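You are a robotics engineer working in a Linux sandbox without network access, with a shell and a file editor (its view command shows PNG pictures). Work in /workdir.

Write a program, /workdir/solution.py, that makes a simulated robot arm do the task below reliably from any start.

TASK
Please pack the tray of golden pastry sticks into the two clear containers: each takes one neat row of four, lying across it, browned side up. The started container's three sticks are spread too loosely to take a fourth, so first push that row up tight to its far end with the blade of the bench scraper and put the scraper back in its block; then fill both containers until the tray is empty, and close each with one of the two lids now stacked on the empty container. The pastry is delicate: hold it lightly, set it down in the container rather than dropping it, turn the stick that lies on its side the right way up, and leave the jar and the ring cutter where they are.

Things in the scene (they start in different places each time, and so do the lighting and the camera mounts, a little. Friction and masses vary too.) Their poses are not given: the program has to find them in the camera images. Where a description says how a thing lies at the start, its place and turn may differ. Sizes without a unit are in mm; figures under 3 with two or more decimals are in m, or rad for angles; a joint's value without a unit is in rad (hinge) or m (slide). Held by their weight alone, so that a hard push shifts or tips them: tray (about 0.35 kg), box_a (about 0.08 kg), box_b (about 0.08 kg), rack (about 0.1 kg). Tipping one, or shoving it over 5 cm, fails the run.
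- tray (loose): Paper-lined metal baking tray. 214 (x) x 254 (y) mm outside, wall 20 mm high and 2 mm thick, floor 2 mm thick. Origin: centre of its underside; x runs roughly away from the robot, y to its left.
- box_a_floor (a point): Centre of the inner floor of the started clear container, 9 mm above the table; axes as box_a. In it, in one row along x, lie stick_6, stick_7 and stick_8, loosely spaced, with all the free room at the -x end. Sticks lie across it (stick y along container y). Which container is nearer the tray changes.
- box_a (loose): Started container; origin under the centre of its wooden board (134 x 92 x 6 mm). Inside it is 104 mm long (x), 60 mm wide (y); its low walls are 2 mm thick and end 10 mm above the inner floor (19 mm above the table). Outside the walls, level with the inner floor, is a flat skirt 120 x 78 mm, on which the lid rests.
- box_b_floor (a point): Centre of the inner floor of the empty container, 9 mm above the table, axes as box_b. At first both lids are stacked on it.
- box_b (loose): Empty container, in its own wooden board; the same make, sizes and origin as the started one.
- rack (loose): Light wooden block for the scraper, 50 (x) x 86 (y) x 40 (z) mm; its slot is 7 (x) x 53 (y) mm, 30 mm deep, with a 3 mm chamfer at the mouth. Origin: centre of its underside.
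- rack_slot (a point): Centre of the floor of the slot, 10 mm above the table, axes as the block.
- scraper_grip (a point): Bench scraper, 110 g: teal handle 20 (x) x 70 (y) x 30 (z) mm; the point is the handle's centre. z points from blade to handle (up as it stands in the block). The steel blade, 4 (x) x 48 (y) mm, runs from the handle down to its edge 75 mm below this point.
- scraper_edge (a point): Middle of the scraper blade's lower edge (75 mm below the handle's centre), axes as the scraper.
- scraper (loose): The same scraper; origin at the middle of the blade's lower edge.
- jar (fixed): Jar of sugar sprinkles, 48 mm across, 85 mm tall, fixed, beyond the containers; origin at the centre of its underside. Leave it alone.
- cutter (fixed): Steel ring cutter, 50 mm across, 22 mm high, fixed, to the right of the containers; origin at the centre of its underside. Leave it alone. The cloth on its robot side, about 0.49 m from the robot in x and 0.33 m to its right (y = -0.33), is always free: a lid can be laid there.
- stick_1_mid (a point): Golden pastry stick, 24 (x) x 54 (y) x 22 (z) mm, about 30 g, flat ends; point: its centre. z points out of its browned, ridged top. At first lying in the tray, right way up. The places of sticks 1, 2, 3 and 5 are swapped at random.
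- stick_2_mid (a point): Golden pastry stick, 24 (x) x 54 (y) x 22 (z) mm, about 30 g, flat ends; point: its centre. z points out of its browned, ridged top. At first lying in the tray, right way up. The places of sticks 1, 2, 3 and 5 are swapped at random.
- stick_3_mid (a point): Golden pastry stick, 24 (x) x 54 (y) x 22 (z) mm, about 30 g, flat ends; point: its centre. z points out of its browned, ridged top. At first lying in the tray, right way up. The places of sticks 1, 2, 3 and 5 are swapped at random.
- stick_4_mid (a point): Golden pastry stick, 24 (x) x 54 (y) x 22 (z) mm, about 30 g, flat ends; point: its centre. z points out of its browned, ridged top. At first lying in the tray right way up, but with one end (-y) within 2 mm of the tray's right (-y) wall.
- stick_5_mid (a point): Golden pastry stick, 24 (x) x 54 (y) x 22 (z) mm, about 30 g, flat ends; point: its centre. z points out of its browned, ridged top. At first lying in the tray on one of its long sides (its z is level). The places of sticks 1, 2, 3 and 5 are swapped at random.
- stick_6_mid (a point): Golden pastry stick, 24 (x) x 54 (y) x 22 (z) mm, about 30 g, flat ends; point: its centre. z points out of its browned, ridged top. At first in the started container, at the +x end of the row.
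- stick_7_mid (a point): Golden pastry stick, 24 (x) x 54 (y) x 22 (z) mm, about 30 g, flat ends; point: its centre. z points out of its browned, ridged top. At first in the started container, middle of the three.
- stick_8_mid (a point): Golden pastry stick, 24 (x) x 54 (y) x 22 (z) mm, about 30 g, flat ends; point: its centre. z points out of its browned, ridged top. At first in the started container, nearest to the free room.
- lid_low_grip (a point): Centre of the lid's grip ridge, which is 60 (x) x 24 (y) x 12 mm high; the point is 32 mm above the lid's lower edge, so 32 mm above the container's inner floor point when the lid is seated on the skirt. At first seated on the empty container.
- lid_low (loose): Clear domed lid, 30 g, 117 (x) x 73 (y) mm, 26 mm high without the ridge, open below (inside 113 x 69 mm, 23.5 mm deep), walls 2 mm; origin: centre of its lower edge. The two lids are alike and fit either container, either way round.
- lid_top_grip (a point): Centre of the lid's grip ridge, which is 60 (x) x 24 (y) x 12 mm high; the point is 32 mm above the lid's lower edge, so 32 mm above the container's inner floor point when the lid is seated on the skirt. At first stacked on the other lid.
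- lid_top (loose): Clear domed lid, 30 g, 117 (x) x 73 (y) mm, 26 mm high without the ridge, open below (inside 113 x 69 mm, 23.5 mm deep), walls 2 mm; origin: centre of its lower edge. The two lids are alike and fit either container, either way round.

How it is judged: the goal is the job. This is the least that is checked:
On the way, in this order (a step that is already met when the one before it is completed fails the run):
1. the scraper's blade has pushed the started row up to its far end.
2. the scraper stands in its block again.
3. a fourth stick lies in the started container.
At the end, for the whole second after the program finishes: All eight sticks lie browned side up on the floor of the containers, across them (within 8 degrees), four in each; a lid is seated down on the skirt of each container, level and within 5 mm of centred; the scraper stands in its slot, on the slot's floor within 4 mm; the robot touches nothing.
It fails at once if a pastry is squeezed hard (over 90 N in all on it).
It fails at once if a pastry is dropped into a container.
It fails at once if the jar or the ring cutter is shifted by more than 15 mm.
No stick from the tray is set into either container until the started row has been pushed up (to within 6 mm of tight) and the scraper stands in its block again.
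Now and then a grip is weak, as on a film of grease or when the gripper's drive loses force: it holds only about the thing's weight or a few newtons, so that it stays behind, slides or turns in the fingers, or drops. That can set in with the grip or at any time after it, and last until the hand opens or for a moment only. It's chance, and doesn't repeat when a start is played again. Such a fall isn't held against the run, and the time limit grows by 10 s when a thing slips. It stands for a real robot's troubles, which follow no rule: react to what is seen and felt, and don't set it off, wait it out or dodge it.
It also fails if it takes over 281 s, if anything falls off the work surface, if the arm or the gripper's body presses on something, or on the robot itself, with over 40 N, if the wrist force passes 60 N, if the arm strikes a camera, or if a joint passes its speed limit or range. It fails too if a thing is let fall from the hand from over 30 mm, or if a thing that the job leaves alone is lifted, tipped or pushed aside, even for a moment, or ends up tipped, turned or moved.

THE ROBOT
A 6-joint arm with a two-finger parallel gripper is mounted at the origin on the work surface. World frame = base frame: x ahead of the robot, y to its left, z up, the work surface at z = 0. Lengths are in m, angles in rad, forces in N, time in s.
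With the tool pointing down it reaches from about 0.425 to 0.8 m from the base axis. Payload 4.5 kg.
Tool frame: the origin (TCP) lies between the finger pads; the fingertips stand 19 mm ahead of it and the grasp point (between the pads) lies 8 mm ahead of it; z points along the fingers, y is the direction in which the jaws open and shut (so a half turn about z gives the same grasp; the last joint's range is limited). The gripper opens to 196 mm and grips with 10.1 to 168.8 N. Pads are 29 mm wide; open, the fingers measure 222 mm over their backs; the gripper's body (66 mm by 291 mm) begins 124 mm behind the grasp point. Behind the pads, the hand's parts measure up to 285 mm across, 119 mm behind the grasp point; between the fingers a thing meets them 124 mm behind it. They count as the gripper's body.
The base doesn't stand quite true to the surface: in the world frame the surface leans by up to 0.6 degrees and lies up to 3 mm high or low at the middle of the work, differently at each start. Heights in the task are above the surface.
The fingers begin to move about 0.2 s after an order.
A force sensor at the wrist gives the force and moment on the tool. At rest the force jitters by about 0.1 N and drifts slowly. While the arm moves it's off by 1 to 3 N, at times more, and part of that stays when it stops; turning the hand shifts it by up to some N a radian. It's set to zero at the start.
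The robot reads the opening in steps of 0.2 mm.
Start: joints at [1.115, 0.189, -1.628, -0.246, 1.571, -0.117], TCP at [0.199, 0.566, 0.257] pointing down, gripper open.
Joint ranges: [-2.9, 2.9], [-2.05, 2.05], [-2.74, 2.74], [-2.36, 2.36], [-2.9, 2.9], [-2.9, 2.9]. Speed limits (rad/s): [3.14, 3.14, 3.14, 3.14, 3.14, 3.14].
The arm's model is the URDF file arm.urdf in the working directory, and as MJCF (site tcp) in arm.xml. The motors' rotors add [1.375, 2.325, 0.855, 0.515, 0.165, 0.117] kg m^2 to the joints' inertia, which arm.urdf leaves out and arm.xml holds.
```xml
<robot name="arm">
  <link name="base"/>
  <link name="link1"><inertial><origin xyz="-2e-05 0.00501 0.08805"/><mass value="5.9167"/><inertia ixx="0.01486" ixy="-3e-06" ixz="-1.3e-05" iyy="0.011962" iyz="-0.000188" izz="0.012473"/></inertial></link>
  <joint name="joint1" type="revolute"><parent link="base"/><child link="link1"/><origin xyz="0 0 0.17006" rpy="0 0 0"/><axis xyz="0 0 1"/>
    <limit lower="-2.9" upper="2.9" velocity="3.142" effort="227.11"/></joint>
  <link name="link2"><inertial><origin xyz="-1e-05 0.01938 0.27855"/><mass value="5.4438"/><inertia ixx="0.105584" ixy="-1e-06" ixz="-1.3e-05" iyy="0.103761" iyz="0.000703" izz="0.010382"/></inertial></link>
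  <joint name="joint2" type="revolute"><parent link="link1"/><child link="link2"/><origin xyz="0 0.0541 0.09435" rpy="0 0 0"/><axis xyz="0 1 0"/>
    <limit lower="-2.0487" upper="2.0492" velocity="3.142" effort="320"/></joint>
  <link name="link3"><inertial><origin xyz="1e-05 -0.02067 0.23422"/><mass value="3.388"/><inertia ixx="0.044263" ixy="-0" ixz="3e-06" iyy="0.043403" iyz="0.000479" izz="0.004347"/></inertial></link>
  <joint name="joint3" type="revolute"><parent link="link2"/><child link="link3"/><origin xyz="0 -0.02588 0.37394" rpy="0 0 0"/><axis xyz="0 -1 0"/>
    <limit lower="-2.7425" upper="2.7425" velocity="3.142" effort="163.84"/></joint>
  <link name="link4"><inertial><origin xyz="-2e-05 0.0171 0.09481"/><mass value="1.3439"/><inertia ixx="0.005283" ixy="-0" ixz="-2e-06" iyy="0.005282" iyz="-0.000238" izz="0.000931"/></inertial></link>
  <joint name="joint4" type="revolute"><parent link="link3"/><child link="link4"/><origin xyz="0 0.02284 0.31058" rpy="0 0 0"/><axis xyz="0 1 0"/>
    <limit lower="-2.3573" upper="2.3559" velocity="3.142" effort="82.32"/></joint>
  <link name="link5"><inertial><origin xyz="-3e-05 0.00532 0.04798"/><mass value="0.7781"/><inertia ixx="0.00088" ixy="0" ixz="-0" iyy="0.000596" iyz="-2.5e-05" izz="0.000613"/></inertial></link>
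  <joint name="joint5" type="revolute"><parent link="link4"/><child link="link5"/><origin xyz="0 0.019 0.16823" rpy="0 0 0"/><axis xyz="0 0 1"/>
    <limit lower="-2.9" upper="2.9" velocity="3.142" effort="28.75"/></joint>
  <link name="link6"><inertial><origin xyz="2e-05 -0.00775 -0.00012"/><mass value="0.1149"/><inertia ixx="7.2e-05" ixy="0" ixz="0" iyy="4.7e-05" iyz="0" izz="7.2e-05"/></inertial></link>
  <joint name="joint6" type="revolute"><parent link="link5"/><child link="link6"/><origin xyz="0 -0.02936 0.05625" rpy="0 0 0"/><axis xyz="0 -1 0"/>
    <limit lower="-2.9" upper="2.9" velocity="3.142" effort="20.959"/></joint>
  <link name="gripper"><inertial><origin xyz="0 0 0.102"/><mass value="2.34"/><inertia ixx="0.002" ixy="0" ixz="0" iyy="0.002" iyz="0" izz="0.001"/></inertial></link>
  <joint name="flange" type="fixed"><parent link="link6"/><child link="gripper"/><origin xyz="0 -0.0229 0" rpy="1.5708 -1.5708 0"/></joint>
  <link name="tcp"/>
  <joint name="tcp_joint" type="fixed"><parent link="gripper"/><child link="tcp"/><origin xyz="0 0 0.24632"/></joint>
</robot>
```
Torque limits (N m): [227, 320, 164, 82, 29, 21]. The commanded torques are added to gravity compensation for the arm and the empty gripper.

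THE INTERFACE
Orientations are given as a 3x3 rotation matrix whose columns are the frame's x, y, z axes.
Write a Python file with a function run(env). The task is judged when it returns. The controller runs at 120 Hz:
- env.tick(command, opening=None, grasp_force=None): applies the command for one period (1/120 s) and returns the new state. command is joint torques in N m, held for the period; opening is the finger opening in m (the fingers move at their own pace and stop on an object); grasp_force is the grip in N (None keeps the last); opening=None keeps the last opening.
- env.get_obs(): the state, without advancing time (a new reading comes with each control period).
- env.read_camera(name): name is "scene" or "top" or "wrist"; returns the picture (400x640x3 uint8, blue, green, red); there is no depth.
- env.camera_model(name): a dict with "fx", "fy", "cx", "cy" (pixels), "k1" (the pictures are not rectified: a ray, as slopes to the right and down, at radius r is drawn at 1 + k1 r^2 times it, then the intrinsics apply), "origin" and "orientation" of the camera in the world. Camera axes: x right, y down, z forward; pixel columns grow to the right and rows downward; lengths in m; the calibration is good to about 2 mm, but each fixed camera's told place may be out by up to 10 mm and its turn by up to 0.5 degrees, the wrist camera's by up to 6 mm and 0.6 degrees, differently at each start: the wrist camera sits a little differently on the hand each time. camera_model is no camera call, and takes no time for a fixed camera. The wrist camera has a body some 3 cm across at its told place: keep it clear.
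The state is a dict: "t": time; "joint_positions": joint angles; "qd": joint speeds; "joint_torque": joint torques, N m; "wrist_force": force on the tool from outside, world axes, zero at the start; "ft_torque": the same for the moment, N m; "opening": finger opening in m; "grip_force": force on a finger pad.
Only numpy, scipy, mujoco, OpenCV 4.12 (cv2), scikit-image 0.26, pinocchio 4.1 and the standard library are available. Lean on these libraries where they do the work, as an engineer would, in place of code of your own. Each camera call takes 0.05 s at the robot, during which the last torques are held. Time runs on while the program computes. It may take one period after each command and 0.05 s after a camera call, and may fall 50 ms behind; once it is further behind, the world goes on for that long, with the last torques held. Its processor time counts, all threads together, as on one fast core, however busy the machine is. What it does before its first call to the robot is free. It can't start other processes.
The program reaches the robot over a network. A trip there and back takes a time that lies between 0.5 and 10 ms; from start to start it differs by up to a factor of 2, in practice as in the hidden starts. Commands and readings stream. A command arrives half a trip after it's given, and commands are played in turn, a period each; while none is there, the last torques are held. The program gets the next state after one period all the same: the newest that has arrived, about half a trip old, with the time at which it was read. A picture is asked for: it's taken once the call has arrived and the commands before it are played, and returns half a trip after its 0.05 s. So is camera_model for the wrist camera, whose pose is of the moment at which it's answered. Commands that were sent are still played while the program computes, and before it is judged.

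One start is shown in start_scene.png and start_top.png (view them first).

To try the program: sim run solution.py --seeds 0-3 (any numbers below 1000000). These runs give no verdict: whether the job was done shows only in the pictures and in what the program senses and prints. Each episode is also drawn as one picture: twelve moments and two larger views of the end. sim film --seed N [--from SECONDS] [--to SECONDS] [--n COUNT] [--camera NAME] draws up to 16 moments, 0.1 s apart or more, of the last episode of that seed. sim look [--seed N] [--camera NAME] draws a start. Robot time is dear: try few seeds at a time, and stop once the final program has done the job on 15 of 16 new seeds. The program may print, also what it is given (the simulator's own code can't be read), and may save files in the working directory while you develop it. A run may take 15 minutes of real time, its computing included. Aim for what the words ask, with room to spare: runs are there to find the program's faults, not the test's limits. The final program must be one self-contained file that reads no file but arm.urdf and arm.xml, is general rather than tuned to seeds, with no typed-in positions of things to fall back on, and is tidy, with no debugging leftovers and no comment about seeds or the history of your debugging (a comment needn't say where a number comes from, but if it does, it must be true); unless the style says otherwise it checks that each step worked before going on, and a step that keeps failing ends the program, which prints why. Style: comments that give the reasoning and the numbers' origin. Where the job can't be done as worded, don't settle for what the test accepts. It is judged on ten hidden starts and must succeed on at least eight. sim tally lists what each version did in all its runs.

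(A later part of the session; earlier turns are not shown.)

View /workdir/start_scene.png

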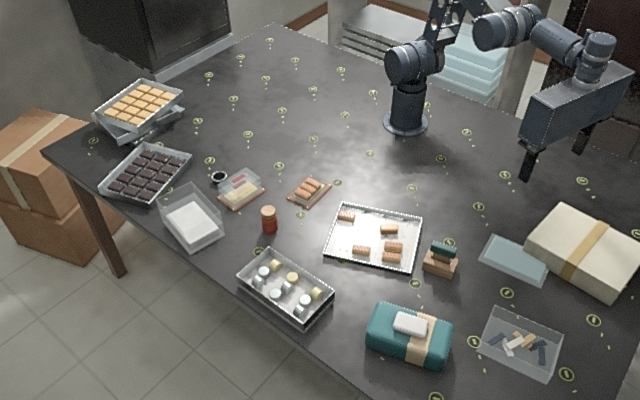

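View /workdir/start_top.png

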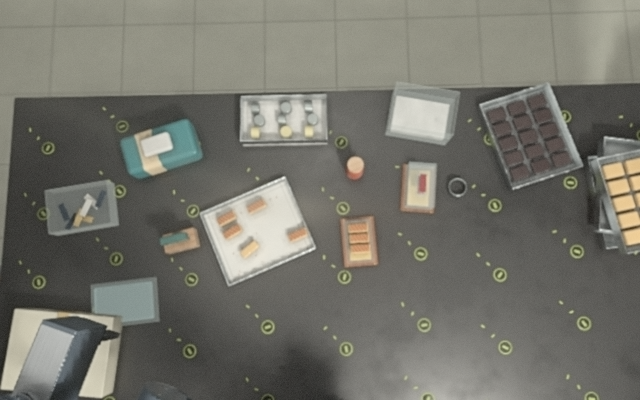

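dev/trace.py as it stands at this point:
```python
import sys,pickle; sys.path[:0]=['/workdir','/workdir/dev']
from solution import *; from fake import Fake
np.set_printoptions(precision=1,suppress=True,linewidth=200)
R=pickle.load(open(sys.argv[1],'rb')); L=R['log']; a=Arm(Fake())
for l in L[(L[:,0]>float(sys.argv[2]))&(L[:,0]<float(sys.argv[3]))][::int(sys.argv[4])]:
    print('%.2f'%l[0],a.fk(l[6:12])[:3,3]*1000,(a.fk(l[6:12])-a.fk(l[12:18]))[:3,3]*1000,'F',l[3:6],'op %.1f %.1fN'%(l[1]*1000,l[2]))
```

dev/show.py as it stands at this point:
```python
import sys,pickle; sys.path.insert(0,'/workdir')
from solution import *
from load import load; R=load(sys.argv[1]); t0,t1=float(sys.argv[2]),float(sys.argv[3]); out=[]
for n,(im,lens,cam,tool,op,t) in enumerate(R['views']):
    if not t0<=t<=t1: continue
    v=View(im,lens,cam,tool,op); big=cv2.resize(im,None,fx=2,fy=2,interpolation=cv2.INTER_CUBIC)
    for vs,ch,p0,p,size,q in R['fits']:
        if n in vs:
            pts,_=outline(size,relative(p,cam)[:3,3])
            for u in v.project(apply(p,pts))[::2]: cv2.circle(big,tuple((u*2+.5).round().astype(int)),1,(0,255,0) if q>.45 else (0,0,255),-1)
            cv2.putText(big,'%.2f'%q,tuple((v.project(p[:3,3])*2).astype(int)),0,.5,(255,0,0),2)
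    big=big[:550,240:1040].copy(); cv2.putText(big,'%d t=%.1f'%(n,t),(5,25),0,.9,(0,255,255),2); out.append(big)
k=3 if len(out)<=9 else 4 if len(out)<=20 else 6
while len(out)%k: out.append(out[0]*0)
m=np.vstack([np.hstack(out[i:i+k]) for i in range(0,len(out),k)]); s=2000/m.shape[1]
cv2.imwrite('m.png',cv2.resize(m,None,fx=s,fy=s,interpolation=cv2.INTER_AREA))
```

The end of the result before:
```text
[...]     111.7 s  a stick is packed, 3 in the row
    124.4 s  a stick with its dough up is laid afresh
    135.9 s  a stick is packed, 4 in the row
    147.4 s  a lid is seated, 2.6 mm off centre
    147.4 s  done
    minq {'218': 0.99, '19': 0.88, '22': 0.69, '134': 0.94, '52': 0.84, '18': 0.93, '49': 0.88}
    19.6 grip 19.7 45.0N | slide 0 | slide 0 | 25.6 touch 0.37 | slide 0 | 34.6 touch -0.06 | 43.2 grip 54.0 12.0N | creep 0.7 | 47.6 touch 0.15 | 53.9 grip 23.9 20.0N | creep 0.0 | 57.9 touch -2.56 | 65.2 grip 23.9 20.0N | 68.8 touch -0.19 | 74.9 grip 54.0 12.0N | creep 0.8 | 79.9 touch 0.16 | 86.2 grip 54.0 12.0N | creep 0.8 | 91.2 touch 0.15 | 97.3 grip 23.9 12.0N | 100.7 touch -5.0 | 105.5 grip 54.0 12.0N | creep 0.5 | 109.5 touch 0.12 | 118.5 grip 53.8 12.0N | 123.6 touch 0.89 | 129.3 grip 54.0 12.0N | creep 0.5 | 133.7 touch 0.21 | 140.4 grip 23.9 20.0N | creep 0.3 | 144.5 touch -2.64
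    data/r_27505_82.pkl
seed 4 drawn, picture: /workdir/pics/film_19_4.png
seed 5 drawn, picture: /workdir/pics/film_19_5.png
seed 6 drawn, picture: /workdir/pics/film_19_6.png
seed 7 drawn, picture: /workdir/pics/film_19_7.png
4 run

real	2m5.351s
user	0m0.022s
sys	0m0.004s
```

```bash
cd /workdir; python3 dev/trace.py data/r_27505_82.pkl 57.2 58.5 4; echo;  python3 dev/trace.py data/r_27505_82.pkl 99.4 101.1 5; echo; python3 dev/trace.py data/r_27507_355.pkl 149.9 150.9 4;  python3 dev/show.py data/r_27505_82.pkl 49 62
```

View /workdir/m.png

```text
57.21 [ 449.  -193.7   59.5] [-0.1 -0.1  0.1] F [-0.2 -1.2  0.2] op 23.9 20.0N
57.24 [ 449.  -193.7   59. ] [-0.1 -0.2  0.1] F [ 0.1 -1.2  0. ] op 23.9 20.0N
57.27 [ 449.  -193.6   58.5] [-0.  -0.1  0.1] F [ 0.1 -0.6 -0.2] op 23.9 20.0N
57.31 [ 449.1 -193.6   58. ] [-0.  -0.1  0.2] F [ 0.  -0.1 -0.2] op 23.9 20.0N
57.34 [ 449.  -193.6   57.5] [-0.  -0.1  0.1] F [ 0.3 -0.4 -0.4] op 23.9 20.0N
57.38 [ 449.1 -193.6   57. ] [-0.  -0.1  0.2] F [ 0.4 -0.7 -0.5] op 23.9 20.0N
57.41 [ 449.1 -193.6   56.6] [ 0.  -0.1  0.2] F [ 0.4 -0.7 -0.7] op 23.9 20.0N
57.44 [ 449.  -193.6   56. ] [-0.1 -0.1  0.1] F [ 0.3 -0.7 -0.7] op 23.9 20.0N
57.48 [ 449.  -193.6   55.5] [-0.  -0.1  0.1] F [ 0.1 -0.7 -0.4] op 23.9 20.0N
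57.51 [ 449.1 -193.6   55.1] [ 0.  -0.1  0.2] F [-0.4 -0.7 -0.5] op 23.9 20.0N
57.54 [ 449.1 -193.6   54.5] [-0.  -0.1  0.2] F [-0.1 -0.9 -0.1] op 23.9 20.0N
57.58 [ 449.1 -193.6   54. ] [-0.  -0.1  0.1] F [-0.9 -0.3  1.9] op 23.9 20.0N
57.61 [ 449.3 -193.6   53.7] [ 0.2 -0.2  0.3] F [-0.5 -0.2  1.6] op 23.9 20.0N
57.64 [ 449.5 -193.7   53.4] [ 0.4 -0.3  0.6] F [ 0.3 -0.9  1.8] op 23.9 20.0N
57.67 [ 449.6 -193.8   53. ] [ 0.5 -0.3  0.7] F [ 0.1 -0.2  2. ] op 23.9 20.0N
57.71 [ 449.6 -193.8   52.6] [ 0.1 -0.1 -0. ] F [-4.6  3.3 16.9] op 23.9 30.6N
57.74 [ 450.  -194.1   52.9] [ 0.5 -0.3  0.3] F [ 2.4 -0.9  1.9] op 23.9 20.2N
57.77 [ 449.8 -193.9   52.7] [ 0.2 -0.1  0.1] F [ 0.4 -0.5 -0.4] op 23.9 20.2N
57.81 [ 449.7 -193.9   52.7] [ 0.2 -0.1  0.1] F [-0.3 -0.5  3.6] op 23.9 21.8N
57.84 [ 449.7 -193.9   52.7] [ 0.2 -0.1  0.1] F [ 0.  -0.6  3.4] op 23.9 21.7N
57.88 [ 449.7 -193.9   52.7] [ 0.2 -0.1  0.1] F [-0.1 -0.6  3.1] op 23.9 21.7N
57.91 [ 449.7 -193.9   52.7] [ 0.2 -0.1  0.1] F [ 0.1 -0.7  3.4] op 23.9 21.7N
57.94 [ 449.7 -193.9   52.7] [ 0.2 -0.1  0. ] F [ 0.  -0.7  3.2] op 23.9 21.7N
57.98 [ 449.7 -193.9   52.7] [ 0.2 -0.1  0.1] F [-0.2 -0.7  3.3] op 23.9 21.7N
58.01 [ 449.7 -193.9   52.7] [ 0.2 -0.1  0. ] F [-0.1 -0.8  3.3] op 23.9 21.7N
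58.04 [ 449.7 -193.9   52.7] [ 0.2 -0.1  0.1] F [-0.1 -0.6  3.3] op 23.9 21.7N
58.08 [ 449.7 -193.9   52.7] [ 0.2 -0.1  0.1] F [-0.3 -1.   3.2] op 24.8 1.5N
58.11 [ 449.7 -193.9   52.7] [ 0.2 -0.1  0.1] F [-0.1 -1.1  3.3] op 27.9 1.5N
58.14 [ 449.7 -193.9   52.7] [ 0.2 -0.1  0.1] F [-0.1 -1.1  3.4] op 30.0 1.5N
58.17 [ 449.7 -193.9   52.7] [ 0.2 -0.1  0.1] F [-0.4 -1.7  3.1] op 30.9 1.6N
58.21 [ 449.7 -193.9   52.7] [ 0.2 -0.1  0. ] F [ 0.1 -1.4  2.3] op 31.5 1.5N
58.24 [ 449.6 -193.8   53. ] [ 0.1 -0.  -0.1] F [-0.3 -1.1 -0.5] op 31.7 0.0N
58.27 [ 449.3 -193.6   53.7] [-0.2  0.2 -0.6] F [-0.6 -0.2 -2.1] op 31.9 0.0N
58.31 [ 449.1 -193.6   55.3] [-0.4  0.3 -0.9] F [-0.7 -0.5 -2.3] op 31.9 0.0N
58.34 [ 449.1 -193.5   57.9] [-0.4  0.3 -1.1] F [-0.6 -0.4 -2. ] op 31.9 0.0N
58.38 [ 449.1 -193.5   61.2] [-0.4  0.4 -1.2] F [ 0.3 -0.8 -2. ] op 31.9 0.0N
58.41 [ 449.2 -193.6   65.1] [-0.3  0.3 -1.1] F [ 0.3 -0.8 -0.7] op 31.9 0.0N
58.44 [ 449.2 -193.6   69. ] [-0.2  0.3 -1. ] F [-0.1 -0.1  0.5] op 31.9 0.0N
58.48 [ 449.3 -193.7   72.7] [-0.1  0.3 -0.7] F [ 0.2 -0.1  1.6] op 31.9 0.0N

99.41 [572.2 120.1  43. ] [ 0.1 -0.1  0.1] F [-0.  -0.2 -0.6] op 23.9 12.0N
99.45 [572.2 120.1  42.8] [ 0.1 -0.1  0.3] F [ 0.3 -0.3  0.2] op 23.9 12.0N
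99.49 [572.2 120.1  42.4] [ 0.1 -0.1  0.3] F [ 0.4 -0.5  0.2] op 23.9 12.0N
99.53 [572.2 120.1  41.7] [ 0.  -0.1  0.3] F [ 0.3 -0.8 -0.9] op 23.9 12.0N
99.58 [572.1 120.1  41. ] [-0.  -0.1  0.2] F [ 0.4 -0.6 -0.4] op 23.9 12.0N
99.62 [572.1 120.1  40.4] [-0.  -0.1  0.2] F [-0.  -0.9 -0.4] op 23.9 12.0N
99.66 [572.2 120.2  39.8] [ 0.  -0.   0.2] F [ 0.3 -0.4 -0.6] op 23.9 12.0N
99.70 [572.2 120.2  39.1] [ 0.  -0.   0.2] F [ 0.2 -0.2 -0.4] op 23.9 12.0N
99.74 [572.2 120.2  38.5] [0.  0.  0.2] F [-0.4  0.  -0.7] op 23.9 12.0N
99.78 [572.1 120.2  37.8] [-0.  -0.   0.1] F [-0.1 -0.2 -0.8] op 23.9 12.0N
99.83 [572.2 120.2  37.2] [0.  0.  0.1] F [-0.3  0.1 -0.4] op 23.9 12.0N
99.87 [572.2 120.2  36.6] [ 0.  -0.   0.1] F [-0.2 -0.4 -0.3] op 23.9 12.0N
99.91 [572.2 120.2  36. ] [ 0.  -0.   0.2] F [-0.7 -0.2 -0.1] op 23.9 12.0N
99.95 [572.2 120.2  35.4] [ 0.  -0.   0.1] F [-0.2 -0.3  0.2] op 23.9 12.0N
99.99 [572.2 120.1  34.7] [ 0.  -0.1  0.1] F [-0.3 -0.6 -0.5] op 23.9 12.0N
100.03 [572.2 120.2  34.1] [0.  0.  0.2] F [ 0.  -0.5 -0.3] op 23.9 12.0N
100.08 [572.2 120.2  33.5] [0.  0.  0.2] F [ 0.1 -0.2 -0.7] op 23.9 12.0N
100.12 [572.2 120.2  32.9] [ 0.  -0.   0.1] F [ 0.5 -0.3 -0.7] op 23.9 12.0N
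100.16 [572.2 120.2  32.2] [ 0.  -0.   0.1] F [ 0.3  0.4 -0.5] op 23.9 12.0N
100.20 [572.2 120.2  31.6] [0.  0.  0.1] F [ 0.3 -0.  -0.8] op 23.9 12.0N
100.24 [572.2 120.2  31. ] [ 0.  -0.   0.1] F [ 0.8 -0.4 -0.9] op 23.9 12.0N
100.28 [572.3 120.2  30.5] [ 0.1 -0.   0.2] F [ 0.2 -0.3  0.6] op 23.9 12.0N
100.33 [572.5 120.3  30.1] [0.3 0.  0.5] F [-0.1 -0.1  1.4] op 23.9 12.0N
100.37 [572.6 120.3  29.5] [0.4 0.  0.5] F [-0.5  0.1  1.3] op 23.9 12.0N
100.41 [572.6 120.3  28.8] [ 0.4 -0.   0.5] F [-0.4  0.1  0.9] op 23.9 12.0N
100.45 [572.6 120.3  28.1] [ 0.3 -0.   0.4] F [-0.3  0.   1. ] op 23.9 12.0N
100.49 [572.6 120.3  27.5] [0.3 0.  0.4] F [-0.5  0.2  1.1] op 23.9 12.0N
100.53 [572.6 120.3  26.9] [0.3 0.  0.4] F [0.2 0.  0.9] op 23.9 12.0N
100.58 [572.6 120.3  26.3] [0.4 0.  0.3] F [0.1 0.3 1.4] op 23.9 12.0N
100.62 [572.3 120.3  26.1] [0.1 0.  0.1] F [0.4 0.  0. ] op 23.9 12.0N
100.66 [572.3 120.3  26.1] [ 0.1 -0.   0.1] F [-0.1 -0.2  0.6] op 23.9 12.0N
100.70 [572.4 120.3  26.1] [0.1 0.  0.1] F [0.4 0.1 0.9] op 23.9 12.0N
100.74 [572.3 120.3  26.1] [0.1 0.1 0.1] F [-0.   0.3 -0.3] op 23.9 12.0N
100.78 [572.3 120.3  26.1] [0.1 0.  0.1] F [-0.5  0.1 -0.7] op 23.9 12.0N
100.83 [572.3 120.3  26.1] [0.1 0.  0.1] F [-0.6  0.3 -0.5] op 23.9 12.0N
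100.87 [572.4 120.3  26.1] [ 0.1 -0.   0.1] F [ 0.1  0.1 -0.2] op 23.9 12.0N
100.91 [572.3 120.3  26.1] [0.1 0.  0.1] F [0.1 0.  0.5] op 26.5 0.0N
100.95 [572.3 120.3  26.1] [0.1 0.  0.1] F [-0.  -0.   0.3] op 31.7 0.0N
100.99 [572.3 120.3  26.1] [0.1 0.  0.1] F [-0.1 -0.  -0.1] op 34.2 0.0N
101.03 [572.3 120.3  26.1] [0.1 0.  0.1] F [-0.  -0.1  0.1] op 35.3 0.0N
101.08 [572.2 120.3  26.1] [ 0.   0.  -0.2] F [-0.1 -0.3 -0.9] op 35.7 0.0N

149.91 [ 428.9 -143.2   64.4] [-0.  -0.   0.1] F [0.2 1.  0.2] op 23.9 20.0N
149.94 [ 428.9 -143.2   63.9] [-0.1 -0.   0.1] F [-0.1  1.3 -0.1] op 23.9 20.0N
149.97 [ 428.9 -143.2   63.5] [-0.  -0.1  0.1] F [ 0.5  1.2 -0.1] op 23.9 20.0N
150.01 [ 428.9 -143.2   63. ] [-0.  -0.1  0.2] F [ 0.3  1.2 -0.5] op 23.9 20.0N
150.04 [ 428.9 -143.2   62.5] [-0.  -0.1  0.1] F [ 0.6  1.  -0.6] op 23.9 20.0N
150.07 [ 428.9 -143.2   61.9] [-0.1 -0.   0.1] F [ 0.3  1.2 -0.3] op 23.9 20.0N
150.11 [ 428.9 -143.2   61.5] [-0.  -0.1  0.2] F [-0.3  1.6  1.6] op 23.9 20.0N
150.14 [ 429.1 -143.3   61.1] [ 0.1 -0.1  0.3] F [0.2 1.6 1.9] op 23.9 20.0N
150.18 [ 429.2 -143.3   60.8] [ 0.3 -0.2  0.5] F [0.4 1.3 2.3] op 23.9 20.0N
150.21 [ 429.3 -143.4   60.4] [ 0.4 -0.2  0.6] F [0.2 1.7 2. ] op 23.9 20.0N
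150.24 [ 429.4 -143.4   59.9] [ 0.5 -0.2  0.6] F [0.4 1.4 2.3] op 23.9 20.0N
150.28 [ 429.4 -143.4   59.5] [ 0.5 -0.2  0.6] F [0.3 1.4 2.3] op 23.9 20.0N
150.31 [ 429.4 -143.4   59. ] [ 0.5 -0.3  0.6] F [0.5 1.4 2. ] op 23.9 20.0N
150.34 [ 429.4 -143.4   58.4] [ 0.5 -0.3  0.6] F [0.9 0.7 2.3] op 23.9 20.1N
150.38 [ 429.7 -143.4   58.5] [ 0.1 -0.   0.1] F [1.8 1.2 3.9] op 23.9 20.0N
150.41 [ 429.6 -143.5   58.5] [ 0.1 -0.   0.1] F [2.  1.1 1. ] op 23.9 20.3N
150.44 [ 429.6 -143.4   58.4] [ 0.1 -0.   0.1] F [0.6 1.2 0.5] op 23.9 20.7N
150.47 [ 429.6 -143.5   58.4] [ 0.1 -0.1  0.1] F [0.4 1.1 0.9] op 23.9 20.6N
150.51 [ 429.6 -143.4   58.4] [ 0. -0.  0.] F [0.6 1.2 0.9] op 23.9 20.5N
150.54 [ 429.6 -143.4   58.4] [0. 0. 0.] F [0.6 1.2 0.9] op 23.9 20.5N
150.57 [ 429.6 -143.4   58.4] [ 0.  -0.   0.1] F [0.5 0.9 0.8] op 23.9 20.5N
150.61 [ 429.6 -143.4   58.4] [ 0.1 -0.   0.1] F [0.6 1.  0.9] op 23.9 20.5N
150.64 [ 429.6 -143.4   58.4] [ 0.1 -0.   0.1] F [0.6 1.  0.9] op 23.9 20.5N
150.68 [ 429.6 -143.4   58.4] [ 0.  -0.   0.1] F [0.6 1.2 1. ] op 23.9 20.5N
150.71 [ 429.6 -143.4   58.4] [ 0.1 -0.   0.1] F [0.6 1.1 0.9] op 23.9 20.5N
150.74 [ 429.6 -143.4   58.4] [ 0.1 -0.   0.1] F [0.4 1.3 0.7] op 26.5 0.2N
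150.78 [ 429.6 -143.4   58.4] [ 0.1 -0.   0.1] F [0.7 1.2 0.8] op 29.2 0.3N
150.81 [ 429.6 -143.5   58.4] [ 0.  -0.   0.1] F [0.8 0.8 0.9] op 30.7 0.3N
150.84 [ 429.6 -143.5   58.4] [ 0.1 -0.   0.1] F [0.8 0.6 0.5] op 31.3 0.3N
150.88 [ 429.6 -143.4   58.6] [ 0. -0. -0.] F [ 0.6  0.9 -0.8] op 31.5 0.0N
```

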